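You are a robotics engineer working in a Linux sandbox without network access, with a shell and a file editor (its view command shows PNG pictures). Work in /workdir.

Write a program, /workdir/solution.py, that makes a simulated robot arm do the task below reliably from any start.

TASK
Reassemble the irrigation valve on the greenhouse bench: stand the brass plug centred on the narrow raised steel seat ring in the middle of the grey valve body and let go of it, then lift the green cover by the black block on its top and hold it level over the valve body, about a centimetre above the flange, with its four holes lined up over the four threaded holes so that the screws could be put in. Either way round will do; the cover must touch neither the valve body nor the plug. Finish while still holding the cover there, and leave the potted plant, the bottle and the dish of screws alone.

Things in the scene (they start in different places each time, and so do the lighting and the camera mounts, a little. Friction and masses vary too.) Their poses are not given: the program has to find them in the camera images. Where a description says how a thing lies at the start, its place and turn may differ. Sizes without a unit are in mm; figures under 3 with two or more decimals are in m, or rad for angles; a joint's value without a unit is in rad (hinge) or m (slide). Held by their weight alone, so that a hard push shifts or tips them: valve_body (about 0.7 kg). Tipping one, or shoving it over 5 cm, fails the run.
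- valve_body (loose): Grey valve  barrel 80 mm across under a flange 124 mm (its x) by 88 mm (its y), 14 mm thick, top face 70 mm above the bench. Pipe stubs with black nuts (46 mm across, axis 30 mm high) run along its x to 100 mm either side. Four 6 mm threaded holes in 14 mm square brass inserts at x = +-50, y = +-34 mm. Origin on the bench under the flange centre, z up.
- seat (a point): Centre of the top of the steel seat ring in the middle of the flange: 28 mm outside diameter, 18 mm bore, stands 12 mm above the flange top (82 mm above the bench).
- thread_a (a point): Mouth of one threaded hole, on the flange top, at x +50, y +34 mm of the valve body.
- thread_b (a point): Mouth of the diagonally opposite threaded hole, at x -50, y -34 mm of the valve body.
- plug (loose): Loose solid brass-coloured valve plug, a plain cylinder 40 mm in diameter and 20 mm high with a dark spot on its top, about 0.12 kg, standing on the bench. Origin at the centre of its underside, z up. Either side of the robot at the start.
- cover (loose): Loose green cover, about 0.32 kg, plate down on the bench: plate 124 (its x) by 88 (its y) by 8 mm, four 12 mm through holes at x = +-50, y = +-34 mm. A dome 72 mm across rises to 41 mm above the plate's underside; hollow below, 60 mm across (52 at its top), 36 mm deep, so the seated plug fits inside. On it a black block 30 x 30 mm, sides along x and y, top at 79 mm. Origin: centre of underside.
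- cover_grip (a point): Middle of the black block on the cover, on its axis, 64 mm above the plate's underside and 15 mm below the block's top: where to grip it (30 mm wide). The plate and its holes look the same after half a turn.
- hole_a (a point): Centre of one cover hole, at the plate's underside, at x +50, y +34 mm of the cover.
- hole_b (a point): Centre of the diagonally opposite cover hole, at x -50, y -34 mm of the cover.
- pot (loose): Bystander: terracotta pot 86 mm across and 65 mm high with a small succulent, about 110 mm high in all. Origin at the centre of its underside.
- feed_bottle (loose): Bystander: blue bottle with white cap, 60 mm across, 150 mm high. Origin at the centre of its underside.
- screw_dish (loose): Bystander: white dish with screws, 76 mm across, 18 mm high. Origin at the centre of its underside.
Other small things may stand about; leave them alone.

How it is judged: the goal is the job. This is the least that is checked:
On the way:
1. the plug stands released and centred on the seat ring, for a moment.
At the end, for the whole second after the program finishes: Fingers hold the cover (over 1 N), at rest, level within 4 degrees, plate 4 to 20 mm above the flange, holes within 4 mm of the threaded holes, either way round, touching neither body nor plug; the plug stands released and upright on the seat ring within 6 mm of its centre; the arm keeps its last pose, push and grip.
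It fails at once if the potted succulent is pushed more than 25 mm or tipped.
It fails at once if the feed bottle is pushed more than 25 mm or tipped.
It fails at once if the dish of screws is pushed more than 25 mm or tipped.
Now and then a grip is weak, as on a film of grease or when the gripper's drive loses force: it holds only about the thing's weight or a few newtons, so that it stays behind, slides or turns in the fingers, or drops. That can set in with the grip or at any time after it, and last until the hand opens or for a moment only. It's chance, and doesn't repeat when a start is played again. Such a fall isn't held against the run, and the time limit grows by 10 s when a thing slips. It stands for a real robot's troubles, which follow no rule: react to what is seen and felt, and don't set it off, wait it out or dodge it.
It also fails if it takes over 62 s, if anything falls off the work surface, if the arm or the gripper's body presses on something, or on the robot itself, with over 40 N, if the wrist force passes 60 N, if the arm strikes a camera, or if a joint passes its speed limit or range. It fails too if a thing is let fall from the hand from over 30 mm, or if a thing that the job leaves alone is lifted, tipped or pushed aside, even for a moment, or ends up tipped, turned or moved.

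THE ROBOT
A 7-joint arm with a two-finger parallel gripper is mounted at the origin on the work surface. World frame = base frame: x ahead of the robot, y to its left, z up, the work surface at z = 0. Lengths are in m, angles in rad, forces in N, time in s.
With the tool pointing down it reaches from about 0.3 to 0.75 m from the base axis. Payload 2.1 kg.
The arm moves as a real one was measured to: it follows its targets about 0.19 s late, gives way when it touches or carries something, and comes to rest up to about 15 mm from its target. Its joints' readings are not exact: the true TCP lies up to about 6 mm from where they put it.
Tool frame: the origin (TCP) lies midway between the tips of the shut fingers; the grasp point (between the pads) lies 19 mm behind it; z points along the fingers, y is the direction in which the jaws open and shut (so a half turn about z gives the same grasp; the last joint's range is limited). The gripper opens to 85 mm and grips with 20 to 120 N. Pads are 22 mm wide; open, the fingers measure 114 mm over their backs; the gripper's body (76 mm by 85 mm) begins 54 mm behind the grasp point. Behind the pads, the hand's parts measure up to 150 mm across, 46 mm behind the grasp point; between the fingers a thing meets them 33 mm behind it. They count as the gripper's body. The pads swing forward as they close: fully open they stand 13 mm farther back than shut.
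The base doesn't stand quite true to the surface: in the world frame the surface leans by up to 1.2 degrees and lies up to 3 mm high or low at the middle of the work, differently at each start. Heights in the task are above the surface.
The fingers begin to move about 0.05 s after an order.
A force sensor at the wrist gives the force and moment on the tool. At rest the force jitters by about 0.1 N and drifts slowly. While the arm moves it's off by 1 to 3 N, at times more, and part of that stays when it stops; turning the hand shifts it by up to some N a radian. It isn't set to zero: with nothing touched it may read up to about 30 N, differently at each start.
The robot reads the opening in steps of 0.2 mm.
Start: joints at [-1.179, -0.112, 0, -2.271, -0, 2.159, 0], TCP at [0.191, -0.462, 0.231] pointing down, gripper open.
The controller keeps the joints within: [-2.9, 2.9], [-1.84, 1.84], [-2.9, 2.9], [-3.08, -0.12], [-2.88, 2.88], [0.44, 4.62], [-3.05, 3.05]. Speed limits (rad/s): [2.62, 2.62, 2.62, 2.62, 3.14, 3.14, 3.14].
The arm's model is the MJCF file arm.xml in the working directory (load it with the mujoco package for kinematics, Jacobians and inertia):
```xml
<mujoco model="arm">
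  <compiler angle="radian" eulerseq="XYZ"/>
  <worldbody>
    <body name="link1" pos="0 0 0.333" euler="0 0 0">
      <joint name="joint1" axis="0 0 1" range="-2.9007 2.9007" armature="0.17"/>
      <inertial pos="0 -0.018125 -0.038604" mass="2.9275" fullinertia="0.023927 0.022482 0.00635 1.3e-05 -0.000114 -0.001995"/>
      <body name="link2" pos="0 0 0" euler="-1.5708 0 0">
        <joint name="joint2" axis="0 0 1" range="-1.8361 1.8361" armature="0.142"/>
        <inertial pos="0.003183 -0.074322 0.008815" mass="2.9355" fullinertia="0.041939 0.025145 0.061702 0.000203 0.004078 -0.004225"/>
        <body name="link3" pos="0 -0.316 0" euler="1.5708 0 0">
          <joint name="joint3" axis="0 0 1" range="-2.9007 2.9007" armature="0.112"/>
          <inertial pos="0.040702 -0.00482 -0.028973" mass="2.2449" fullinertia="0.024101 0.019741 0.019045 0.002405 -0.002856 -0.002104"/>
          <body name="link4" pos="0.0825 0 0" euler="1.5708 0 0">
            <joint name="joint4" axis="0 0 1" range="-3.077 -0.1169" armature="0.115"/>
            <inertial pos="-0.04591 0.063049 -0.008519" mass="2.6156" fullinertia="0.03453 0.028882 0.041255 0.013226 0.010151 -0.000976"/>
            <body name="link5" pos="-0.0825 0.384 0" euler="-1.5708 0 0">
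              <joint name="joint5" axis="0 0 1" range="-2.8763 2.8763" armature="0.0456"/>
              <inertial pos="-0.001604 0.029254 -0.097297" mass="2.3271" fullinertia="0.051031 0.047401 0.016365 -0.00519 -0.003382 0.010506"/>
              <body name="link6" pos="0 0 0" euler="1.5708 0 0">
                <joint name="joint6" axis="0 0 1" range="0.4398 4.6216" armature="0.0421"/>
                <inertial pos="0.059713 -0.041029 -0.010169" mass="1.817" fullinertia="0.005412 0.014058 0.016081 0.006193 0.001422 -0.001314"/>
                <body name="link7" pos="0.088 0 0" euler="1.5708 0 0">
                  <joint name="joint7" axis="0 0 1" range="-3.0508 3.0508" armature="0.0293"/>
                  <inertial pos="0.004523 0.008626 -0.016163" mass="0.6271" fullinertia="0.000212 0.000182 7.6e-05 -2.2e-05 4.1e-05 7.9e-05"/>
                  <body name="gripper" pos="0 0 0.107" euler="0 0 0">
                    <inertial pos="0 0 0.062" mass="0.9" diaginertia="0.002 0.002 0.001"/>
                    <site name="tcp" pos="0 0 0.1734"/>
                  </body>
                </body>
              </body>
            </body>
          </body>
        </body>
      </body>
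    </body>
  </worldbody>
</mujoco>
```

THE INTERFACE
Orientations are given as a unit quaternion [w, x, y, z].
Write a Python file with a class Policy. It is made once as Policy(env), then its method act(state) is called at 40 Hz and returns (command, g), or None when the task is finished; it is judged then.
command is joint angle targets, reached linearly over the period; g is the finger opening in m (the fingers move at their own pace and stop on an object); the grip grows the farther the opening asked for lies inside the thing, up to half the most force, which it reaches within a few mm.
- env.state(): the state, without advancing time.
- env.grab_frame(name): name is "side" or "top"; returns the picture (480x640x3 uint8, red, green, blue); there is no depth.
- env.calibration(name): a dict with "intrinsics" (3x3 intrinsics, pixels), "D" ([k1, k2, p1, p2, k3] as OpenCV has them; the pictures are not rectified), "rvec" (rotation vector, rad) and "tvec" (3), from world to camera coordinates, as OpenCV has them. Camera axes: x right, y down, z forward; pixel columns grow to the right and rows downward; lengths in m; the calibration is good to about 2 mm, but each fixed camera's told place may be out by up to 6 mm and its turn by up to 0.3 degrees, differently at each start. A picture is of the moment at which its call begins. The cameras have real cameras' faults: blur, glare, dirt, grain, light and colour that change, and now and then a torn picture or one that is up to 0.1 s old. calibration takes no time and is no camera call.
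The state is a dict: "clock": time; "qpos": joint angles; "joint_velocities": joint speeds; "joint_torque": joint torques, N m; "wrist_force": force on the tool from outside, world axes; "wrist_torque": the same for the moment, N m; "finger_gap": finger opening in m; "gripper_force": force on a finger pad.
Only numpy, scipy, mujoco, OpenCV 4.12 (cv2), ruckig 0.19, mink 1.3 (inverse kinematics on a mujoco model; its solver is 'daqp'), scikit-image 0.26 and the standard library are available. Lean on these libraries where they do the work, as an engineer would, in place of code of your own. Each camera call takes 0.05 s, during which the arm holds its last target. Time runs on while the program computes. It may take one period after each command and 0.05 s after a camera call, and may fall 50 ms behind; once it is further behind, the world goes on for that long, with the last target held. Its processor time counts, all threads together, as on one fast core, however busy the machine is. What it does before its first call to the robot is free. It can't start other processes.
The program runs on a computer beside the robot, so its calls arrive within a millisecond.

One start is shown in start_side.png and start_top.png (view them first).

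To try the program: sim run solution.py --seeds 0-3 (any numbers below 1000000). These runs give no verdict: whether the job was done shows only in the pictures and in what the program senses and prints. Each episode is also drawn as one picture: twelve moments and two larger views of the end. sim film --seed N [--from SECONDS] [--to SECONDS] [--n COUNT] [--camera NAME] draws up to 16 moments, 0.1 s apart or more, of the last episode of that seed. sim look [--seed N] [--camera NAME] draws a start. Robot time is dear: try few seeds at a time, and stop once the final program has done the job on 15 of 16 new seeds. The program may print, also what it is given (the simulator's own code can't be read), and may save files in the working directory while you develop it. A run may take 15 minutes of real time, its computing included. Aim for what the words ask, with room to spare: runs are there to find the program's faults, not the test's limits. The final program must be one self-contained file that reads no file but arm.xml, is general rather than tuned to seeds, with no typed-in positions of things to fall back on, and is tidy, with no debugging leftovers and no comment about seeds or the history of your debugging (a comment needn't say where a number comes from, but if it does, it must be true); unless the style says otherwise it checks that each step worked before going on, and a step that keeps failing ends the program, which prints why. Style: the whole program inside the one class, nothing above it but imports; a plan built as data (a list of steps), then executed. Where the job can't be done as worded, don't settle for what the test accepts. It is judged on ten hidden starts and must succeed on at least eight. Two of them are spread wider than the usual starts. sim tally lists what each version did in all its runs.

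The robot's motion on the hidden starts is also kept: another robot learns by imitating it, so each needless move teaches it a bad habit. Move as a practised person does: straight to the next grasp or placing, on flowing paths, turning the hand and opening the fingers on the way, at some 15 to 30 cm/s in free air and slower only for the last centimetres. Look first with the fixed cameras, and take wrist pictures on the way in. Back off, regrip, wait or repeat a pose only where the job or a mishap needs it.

View /workdir/start_side.png

View /workdir/start_top.png

```bash
cd /workdir; ls -la; sim --help; sim run --help; sim look --help; sim film --help; nproc; python -V
```

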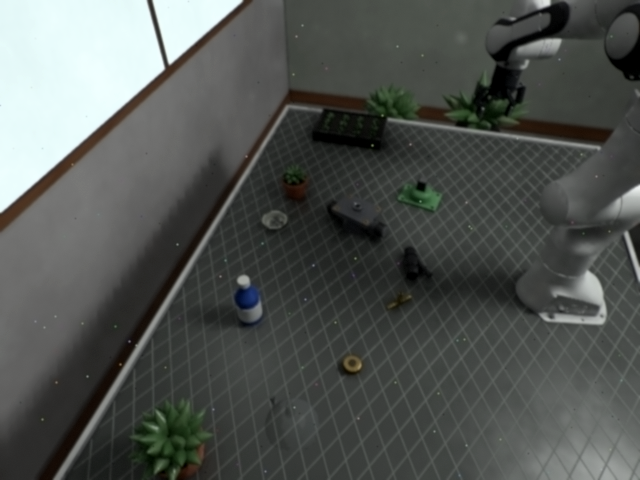

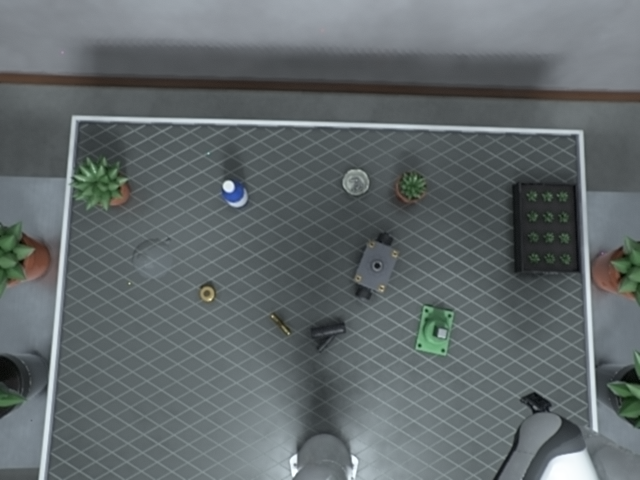

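```text
total 712
drwxr-xr-x  3 agent agent   4096 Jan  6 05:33 .
drwxr-xr-x 23 root  root    4096 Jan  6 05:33 ..
-rw-r--r--  1 agent agent   2518 Jan  1  1970 arm.xml
drwxr-xr-x  2 agent agent   4096 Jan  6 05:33 pics
-rw-r--r--  1 agent agent 345532 Jan  1  1970 start_side.png
-rw-r--r--  1 agent agent 363702 Jan  1  1970 start_top.png
usage: sim [-h] {run,look,film,tally} ...

positional arguments:
  {run,look,film,tally}

options:
  -h, --help            show this help message and exit
usage: sim run [-h] [--seeds SEEDS] [--film] program

positional arguments:
  program

options:
  -h, --help     show this help message and exit
  --seeds SEEDS
  --film
usage: sim look [-h] [--seed SEED] [--camera CAMERA]

options:
  -h, --help       show this help message and exit
  --seed SEED
  --camera CAMERA
usage: sim film [-h] [--seed SEED] [--from START] [--to STOP] [--n N]
                [--camera CAMERA]

options:
  -h, --help       show this help message and exit
  --seed SEED
  --from START
  --to STOP
  --n N
  --camera CAMERA
4
Python 3.13.15
```

```bash
cd /workdir; for s in 0 1 2 3 4 5; do sim look --seed $s; done; ls pics; sim tally; python -c "import matplotlib" ; pip list 2>/dev/null
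```

```text
picture: /workdir/pics/look_1.png
picture: /workdir/pics/look_2.png
picture: /workdir/pics/look_3.png
picture: /workdir/pics/look_4.png
picture: /workdir/pics/look_5.png
picture: /workdir/pics/look_6.png
look_1.png
look_2.png
look_3.png
look_4.png
look_5.png
look_6.png
no runs yet
Traceback (most recent call last):
  File "<string>", line 1, in <module>
    import matplotlib
ModuleNotFoundError: No module named 'matplotlib'
```

```bash
cd /workdir; python -c "
import cv2,numpy as np
ims=[cv2.imread(f'pics/look_{i}.png') for i in range(1,7)]
print([i.shape for i in ims])
cv2.imwrite('m.png',np.vstack(ims[:3]));cv2.imwrite('m2.png',np.vstack(ims[3:]))"
```

View /workdir/m.png

View /workdir/m2.png

```text
[(480, 640, 3), (480, 640, 3), (480, 640, 3), (480, 640, 3), (480, 640, 3), (480, 640, 3)]
```

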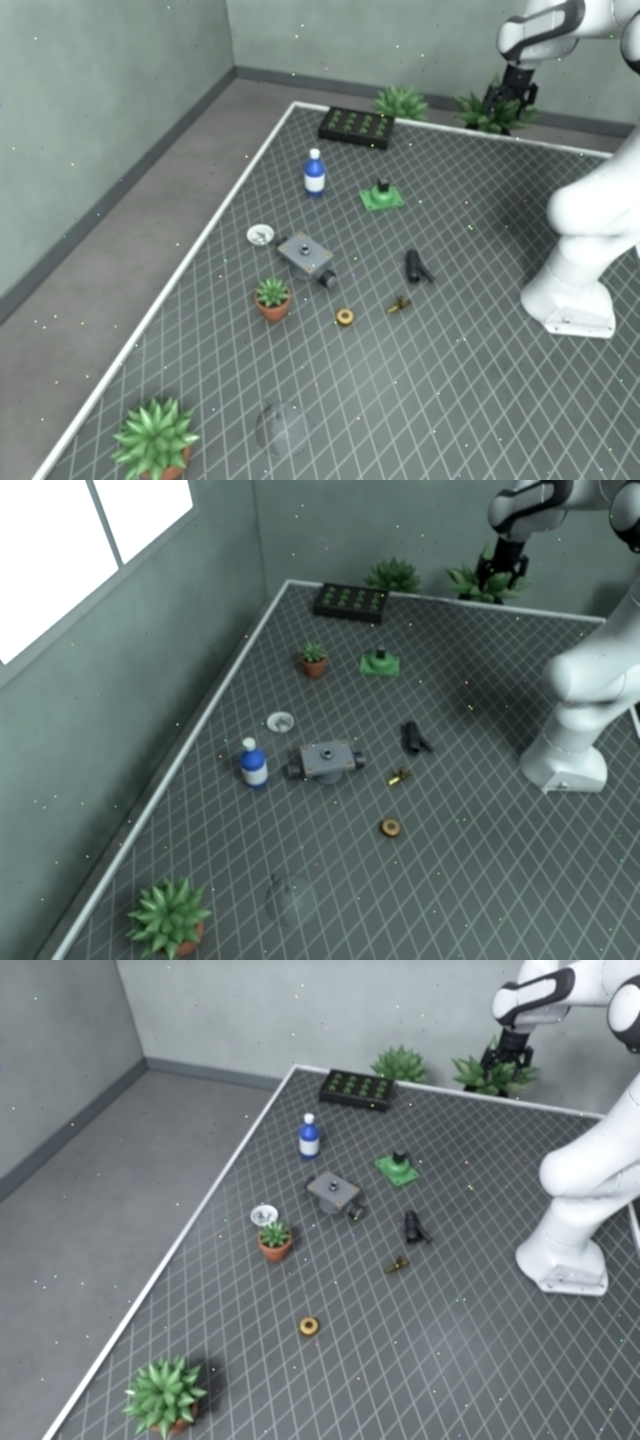

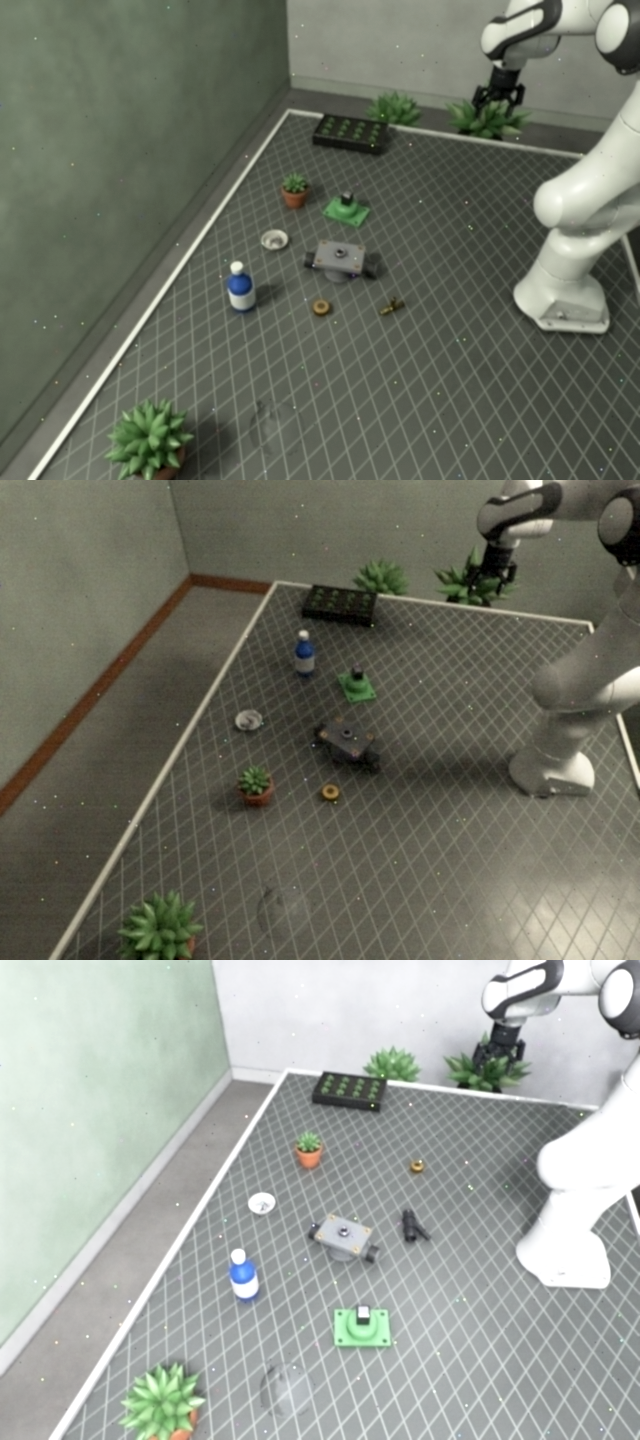

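```bash
cd /workdir; mkdir -p data; cat > grab.py <<'E'
import numpy as np, pickle, time, os, glob
class Policy:
    def __init__(s, env):
        s.env=env
        d={'cal':{n:env.calibration(n) for n in('side','top')},'fr':{'side':[],'top':[]},'state':env.state()}
        for i in range(4):
            for n in('side','top'): d['fr'][n].append(env.grab_frame(n))
        k=len(glob.glob('/workdir/data/start_*.pkl'))
        pickle.dump(d,open(f'/workdir/data/start_{k:02d}_{os.getpid()}.pkl','wb'))
        print(k,d['cal'],d['state'],env.state()['clock'])
    def act(s,st): return None
E
time sim run grab.py --seeds 0-1; ls data pics
```

```text
seed 0: ran (1.7 s)
  peaks (forces smoothed over 0.04 s; joint_speed as a share of its limit): {'wrist_N': 0.07, 'joint_speed': 0.0}
  printed:
    0 {'side': {'intrinsics': array([[439.77333333,   0.        , 319.5       ],
           [  0.        , 439.77333333, 239.5       ],
           [  0.        ,   0.        ,   1.        ]]), 'D': array([-0.05,  0.06,  0.  ,  0.  ,  0.  ]), 'rvec': array([ 0.41982358, -2.80320127,  1.11261576]), 'tvec': array([0.59058565, 0.16158424, 1.12718952])}, 'top': {'intrinsics': array([[426.16,   0.  , 319.5 ],
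           [  0.  , 426.16, 239.5 ],
           [  0.  ,   0.  ,   1.  ]]), 'D': array([-0.05,  0.06,  0.  ,  0.  ,  0.  ]), 'rvec': array([ 2.14923947, -2.16621409,  0.11555027]), 'tvec': array([0.03682919, 0.61231066, 1.14950457])}} {'clock': 0.0, 'qpos': array([-1.17900812e+00, -1.11890495e-01,  5.55470612e-05, -2.27023263e+00,
           -5.47797155e-08,  2.15919129e+00,  1.50948945e-05]), 'joint_velocities': array([-0.00098696, -0.00032787, -0.00066199, -0.00073524,  0.0002833 ,
            0.00123414,  0.00149254]), 'joint_torque': array([ -0.11338588, -26.33975855,  -0.20967458,  22.83271583,
             0.66839071,   2.39310328,  -0.03580824]), 'wrist_force': array([  9.16531462,  17.81973428, -29.86106721]), 'wrist_torque': array([ 0.55714379, -0.01046781,  0.163191  ]), 'gripper_force': 0.0, 'finger_gap': 0.085461} 0.4
seed 1: ran (1.7 s)
  peaks (forces smoothed over 0.04 s; joint_speed as a share of its limit): {'wrist_N': 0.05, 'joint_speed': 0.0}
  printed:
    1 {'side': {'intrinsics': array([[439.77333333,   0.        , 319.5       ],
           [  0.        , 439.77333333, 239.5       ],
           [  0.        ,   0.        ,   1.        ]]), 'D': array([-0.05,  0.06,  0.  ,  0.  ,  0.  ]), 'rvec': array([ 0.36562177, -2.81331516,  1.11606078]), 'tvec': array([0.59716077, 0.13237259, 1.15538425])}, 'top': {'intrinsics': array([[426.16,   0.  , 319.5 ],
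           [  0.  , 426.16, 239.5 ],
           [  0.  ,   0.  ,   1.  ]]), 'D': array([-0.05,  0.06,  0.  ,  0.  ,  0.  ]), 'rvec': array([ 2.14319318, -2.18689255,  0.11710913]), 'tvec': array([0.05950529, 0.60823634, 1.17413498])}} {'clock': 0.0, 'qpos': array([-1.17899822e+00, -1.11885604e-01,  1.85389076e-06, -2.27024418e+00,
            2.86794859e-06,  2.15921249e+00, -4.29586323e-06]), 'joint_velocities': array([-9.10158824e-04,  7.38034122e-05,  1.10286938e-03,  5.98212484e-04,
            4.61027823e-04,  6.30368625e-04,  1.10188075e-03]), 'joint_torque': array([  0.42075707, -26.46122597,   0.38256485,  22.79546042,
             0.67945339,   2.38442963,  -0.03682802]), 'wrist_force': array([  2.71001348, -16.84262378,  -7.69615565]), 'wrist_torque': array([ 0.0415006 , -0.00562919,  0.01350335]), 'gripper_force': 0.0, 'finger_gap': 0.085461} 0.4
2 run
data:
start_00_1306.pkl
start_01_1309.pkl

pics:
look_1.png
look_2.png
look_3.png
look_4.png
look_5.png
look_6.png

real	0m7.428s
user	0m0.020s
sys	0m0.017s
```

```bash
cd /workdir; sim run grab.py --seeds 2-31 | grep -c ran; ls data | head -50; cat > common.py <<'E'
import pickle,glob,cv2,numpy as np
def load(k): return pickle.load(open(glob.glob(f'/workdir/data/start_{k:02d}_*.pkl')[0],'rb'))
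def save(n,im): cv2.imwrite(n,np.ascontiguousarray(im[...,::-1]))
E
python -c "
from common import *
d=load(0)
for n,c in d['cal'].items():
    R=cv2.Rodrigues(c['rvec'])[0];print(n,-R.T@c['tvec'],R[2])
ims=[load(k)['fr']['top'][0][110:400,130:520] for k in range(16)]
save('m.png',np.vstack([np.hstack(ims[i:i+4]) for i in range(0,16,4)]))
ims=[load(k)['fr']['top'][0][110:400,130:520] for k in range(16,32)]
save('m2.png',np.vstack([np.hstack(ims[i:i+4]) for i in range(0,16,4)]))
"
```

View /workdir/m.png

View /workdir/m2.png

```text
30
start_00_1306.pkl
start_01_1309.pkl
start_02_2368.pkl
start_03_2369.pkl
start_04_2372.pkl
start_05_2373.pkl
start_06_4339.pkl
start_07_4345.pkl
start_08_4336.pkl
start_09_4342.pkl
start_10_6347.pkl
start_11_6405.pkl
start_12_6449.pkl
start_13_6452.pkl
start_14_8512.pkl
start_15_8517.pkl
start_16_8569.pkl
start_17_8572.pkl
start_18_10407.pkl
start_19_10494.pkl
start_20_10569.pkl
start_21_10747.pkl
start_22_12366.pkl
start_23_12636.pkl
start_24_12687.pkl
start_25_12794.pkl
start_26_14165.pkl
start_27_14729.pkl
start_28_14892.pkl
start_29_15231.pkl
start_30_15807.pkl
start_31_16363.pkl
side [0.38729434 0.79952782 0.92531911] [ 0.18929163 -0.65788359 -0.72894297]
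top [0.47578189 0.02229133 1.21275561] [ 0.11543183  0.0082016  -0.99328154]
```

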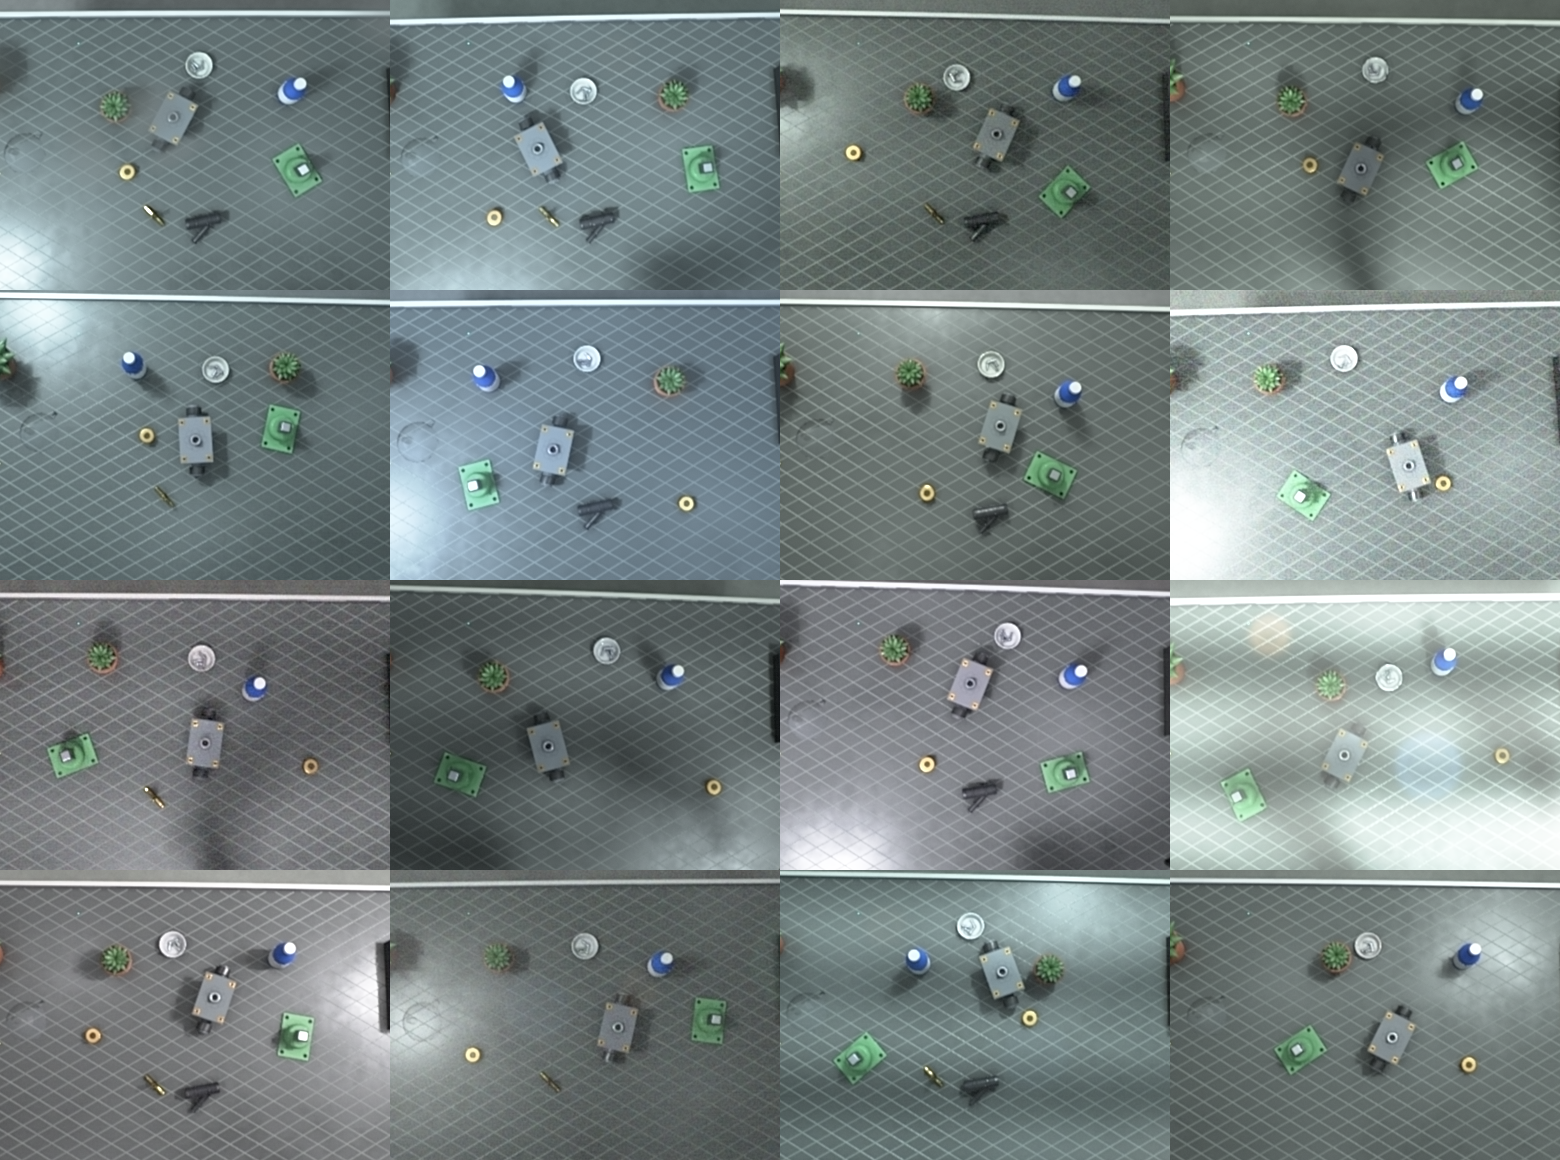

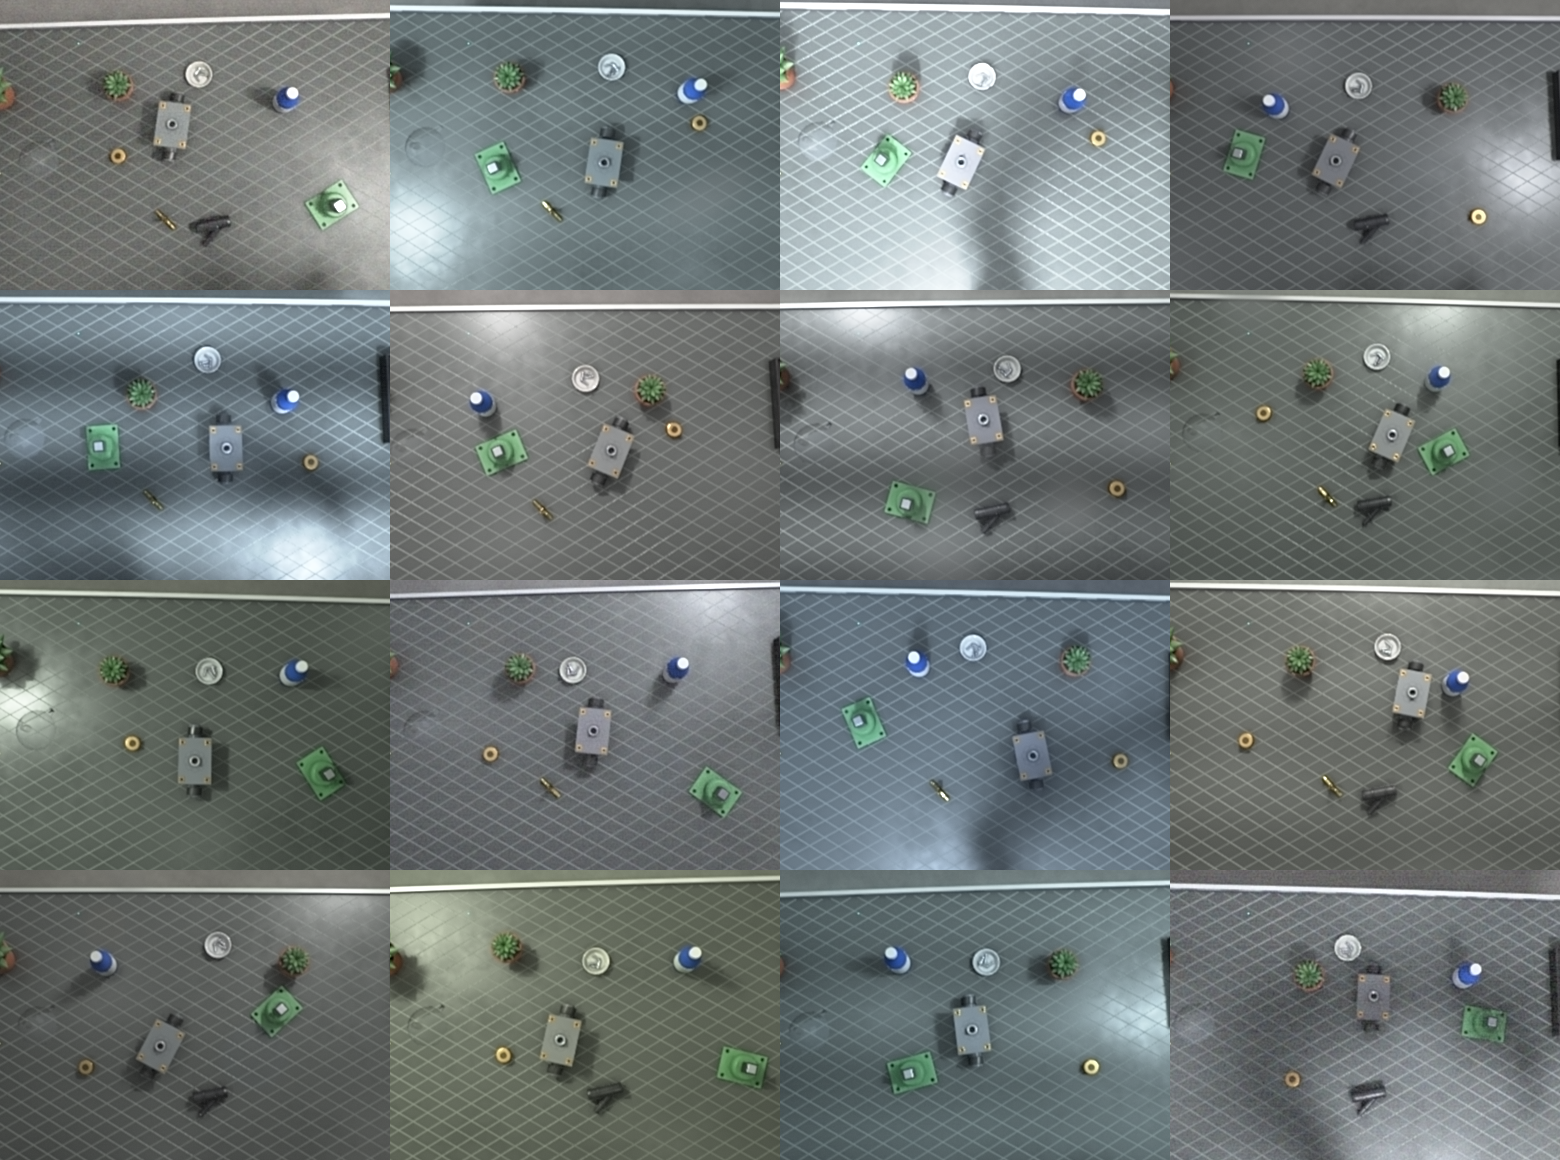

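```bash
cd /workdir; python -c "
from common import *
rows=[]
for k,(t,s) in {0:((230,180),(270,170)),3:((240,200),(250,170))}.items():
    d=load(k)
    a=np.median(d['fr']['top'],0).astype('u1')[t[1]:t[1]+150,t[0]:t[0]+230]
    b=np.median(d['fr']['side'],0).astype('u1')[s[1]:s[1]+170,s[0]:s[0]+160]
    a=cv2.resize(a,None,fx=4,fy=4,interpolation=cv2.INTER_CUBIC);b=cv2.resize(b,None,fx=4,fy=4,interpolation=cv2.INTER_CUBIC)
    rows.append(np.hstack([np.pad(a,((0,80),(0,0),(0,0))),b]))
save('m.png',np.vstack(rows))
"
```

View /workdir/m.png

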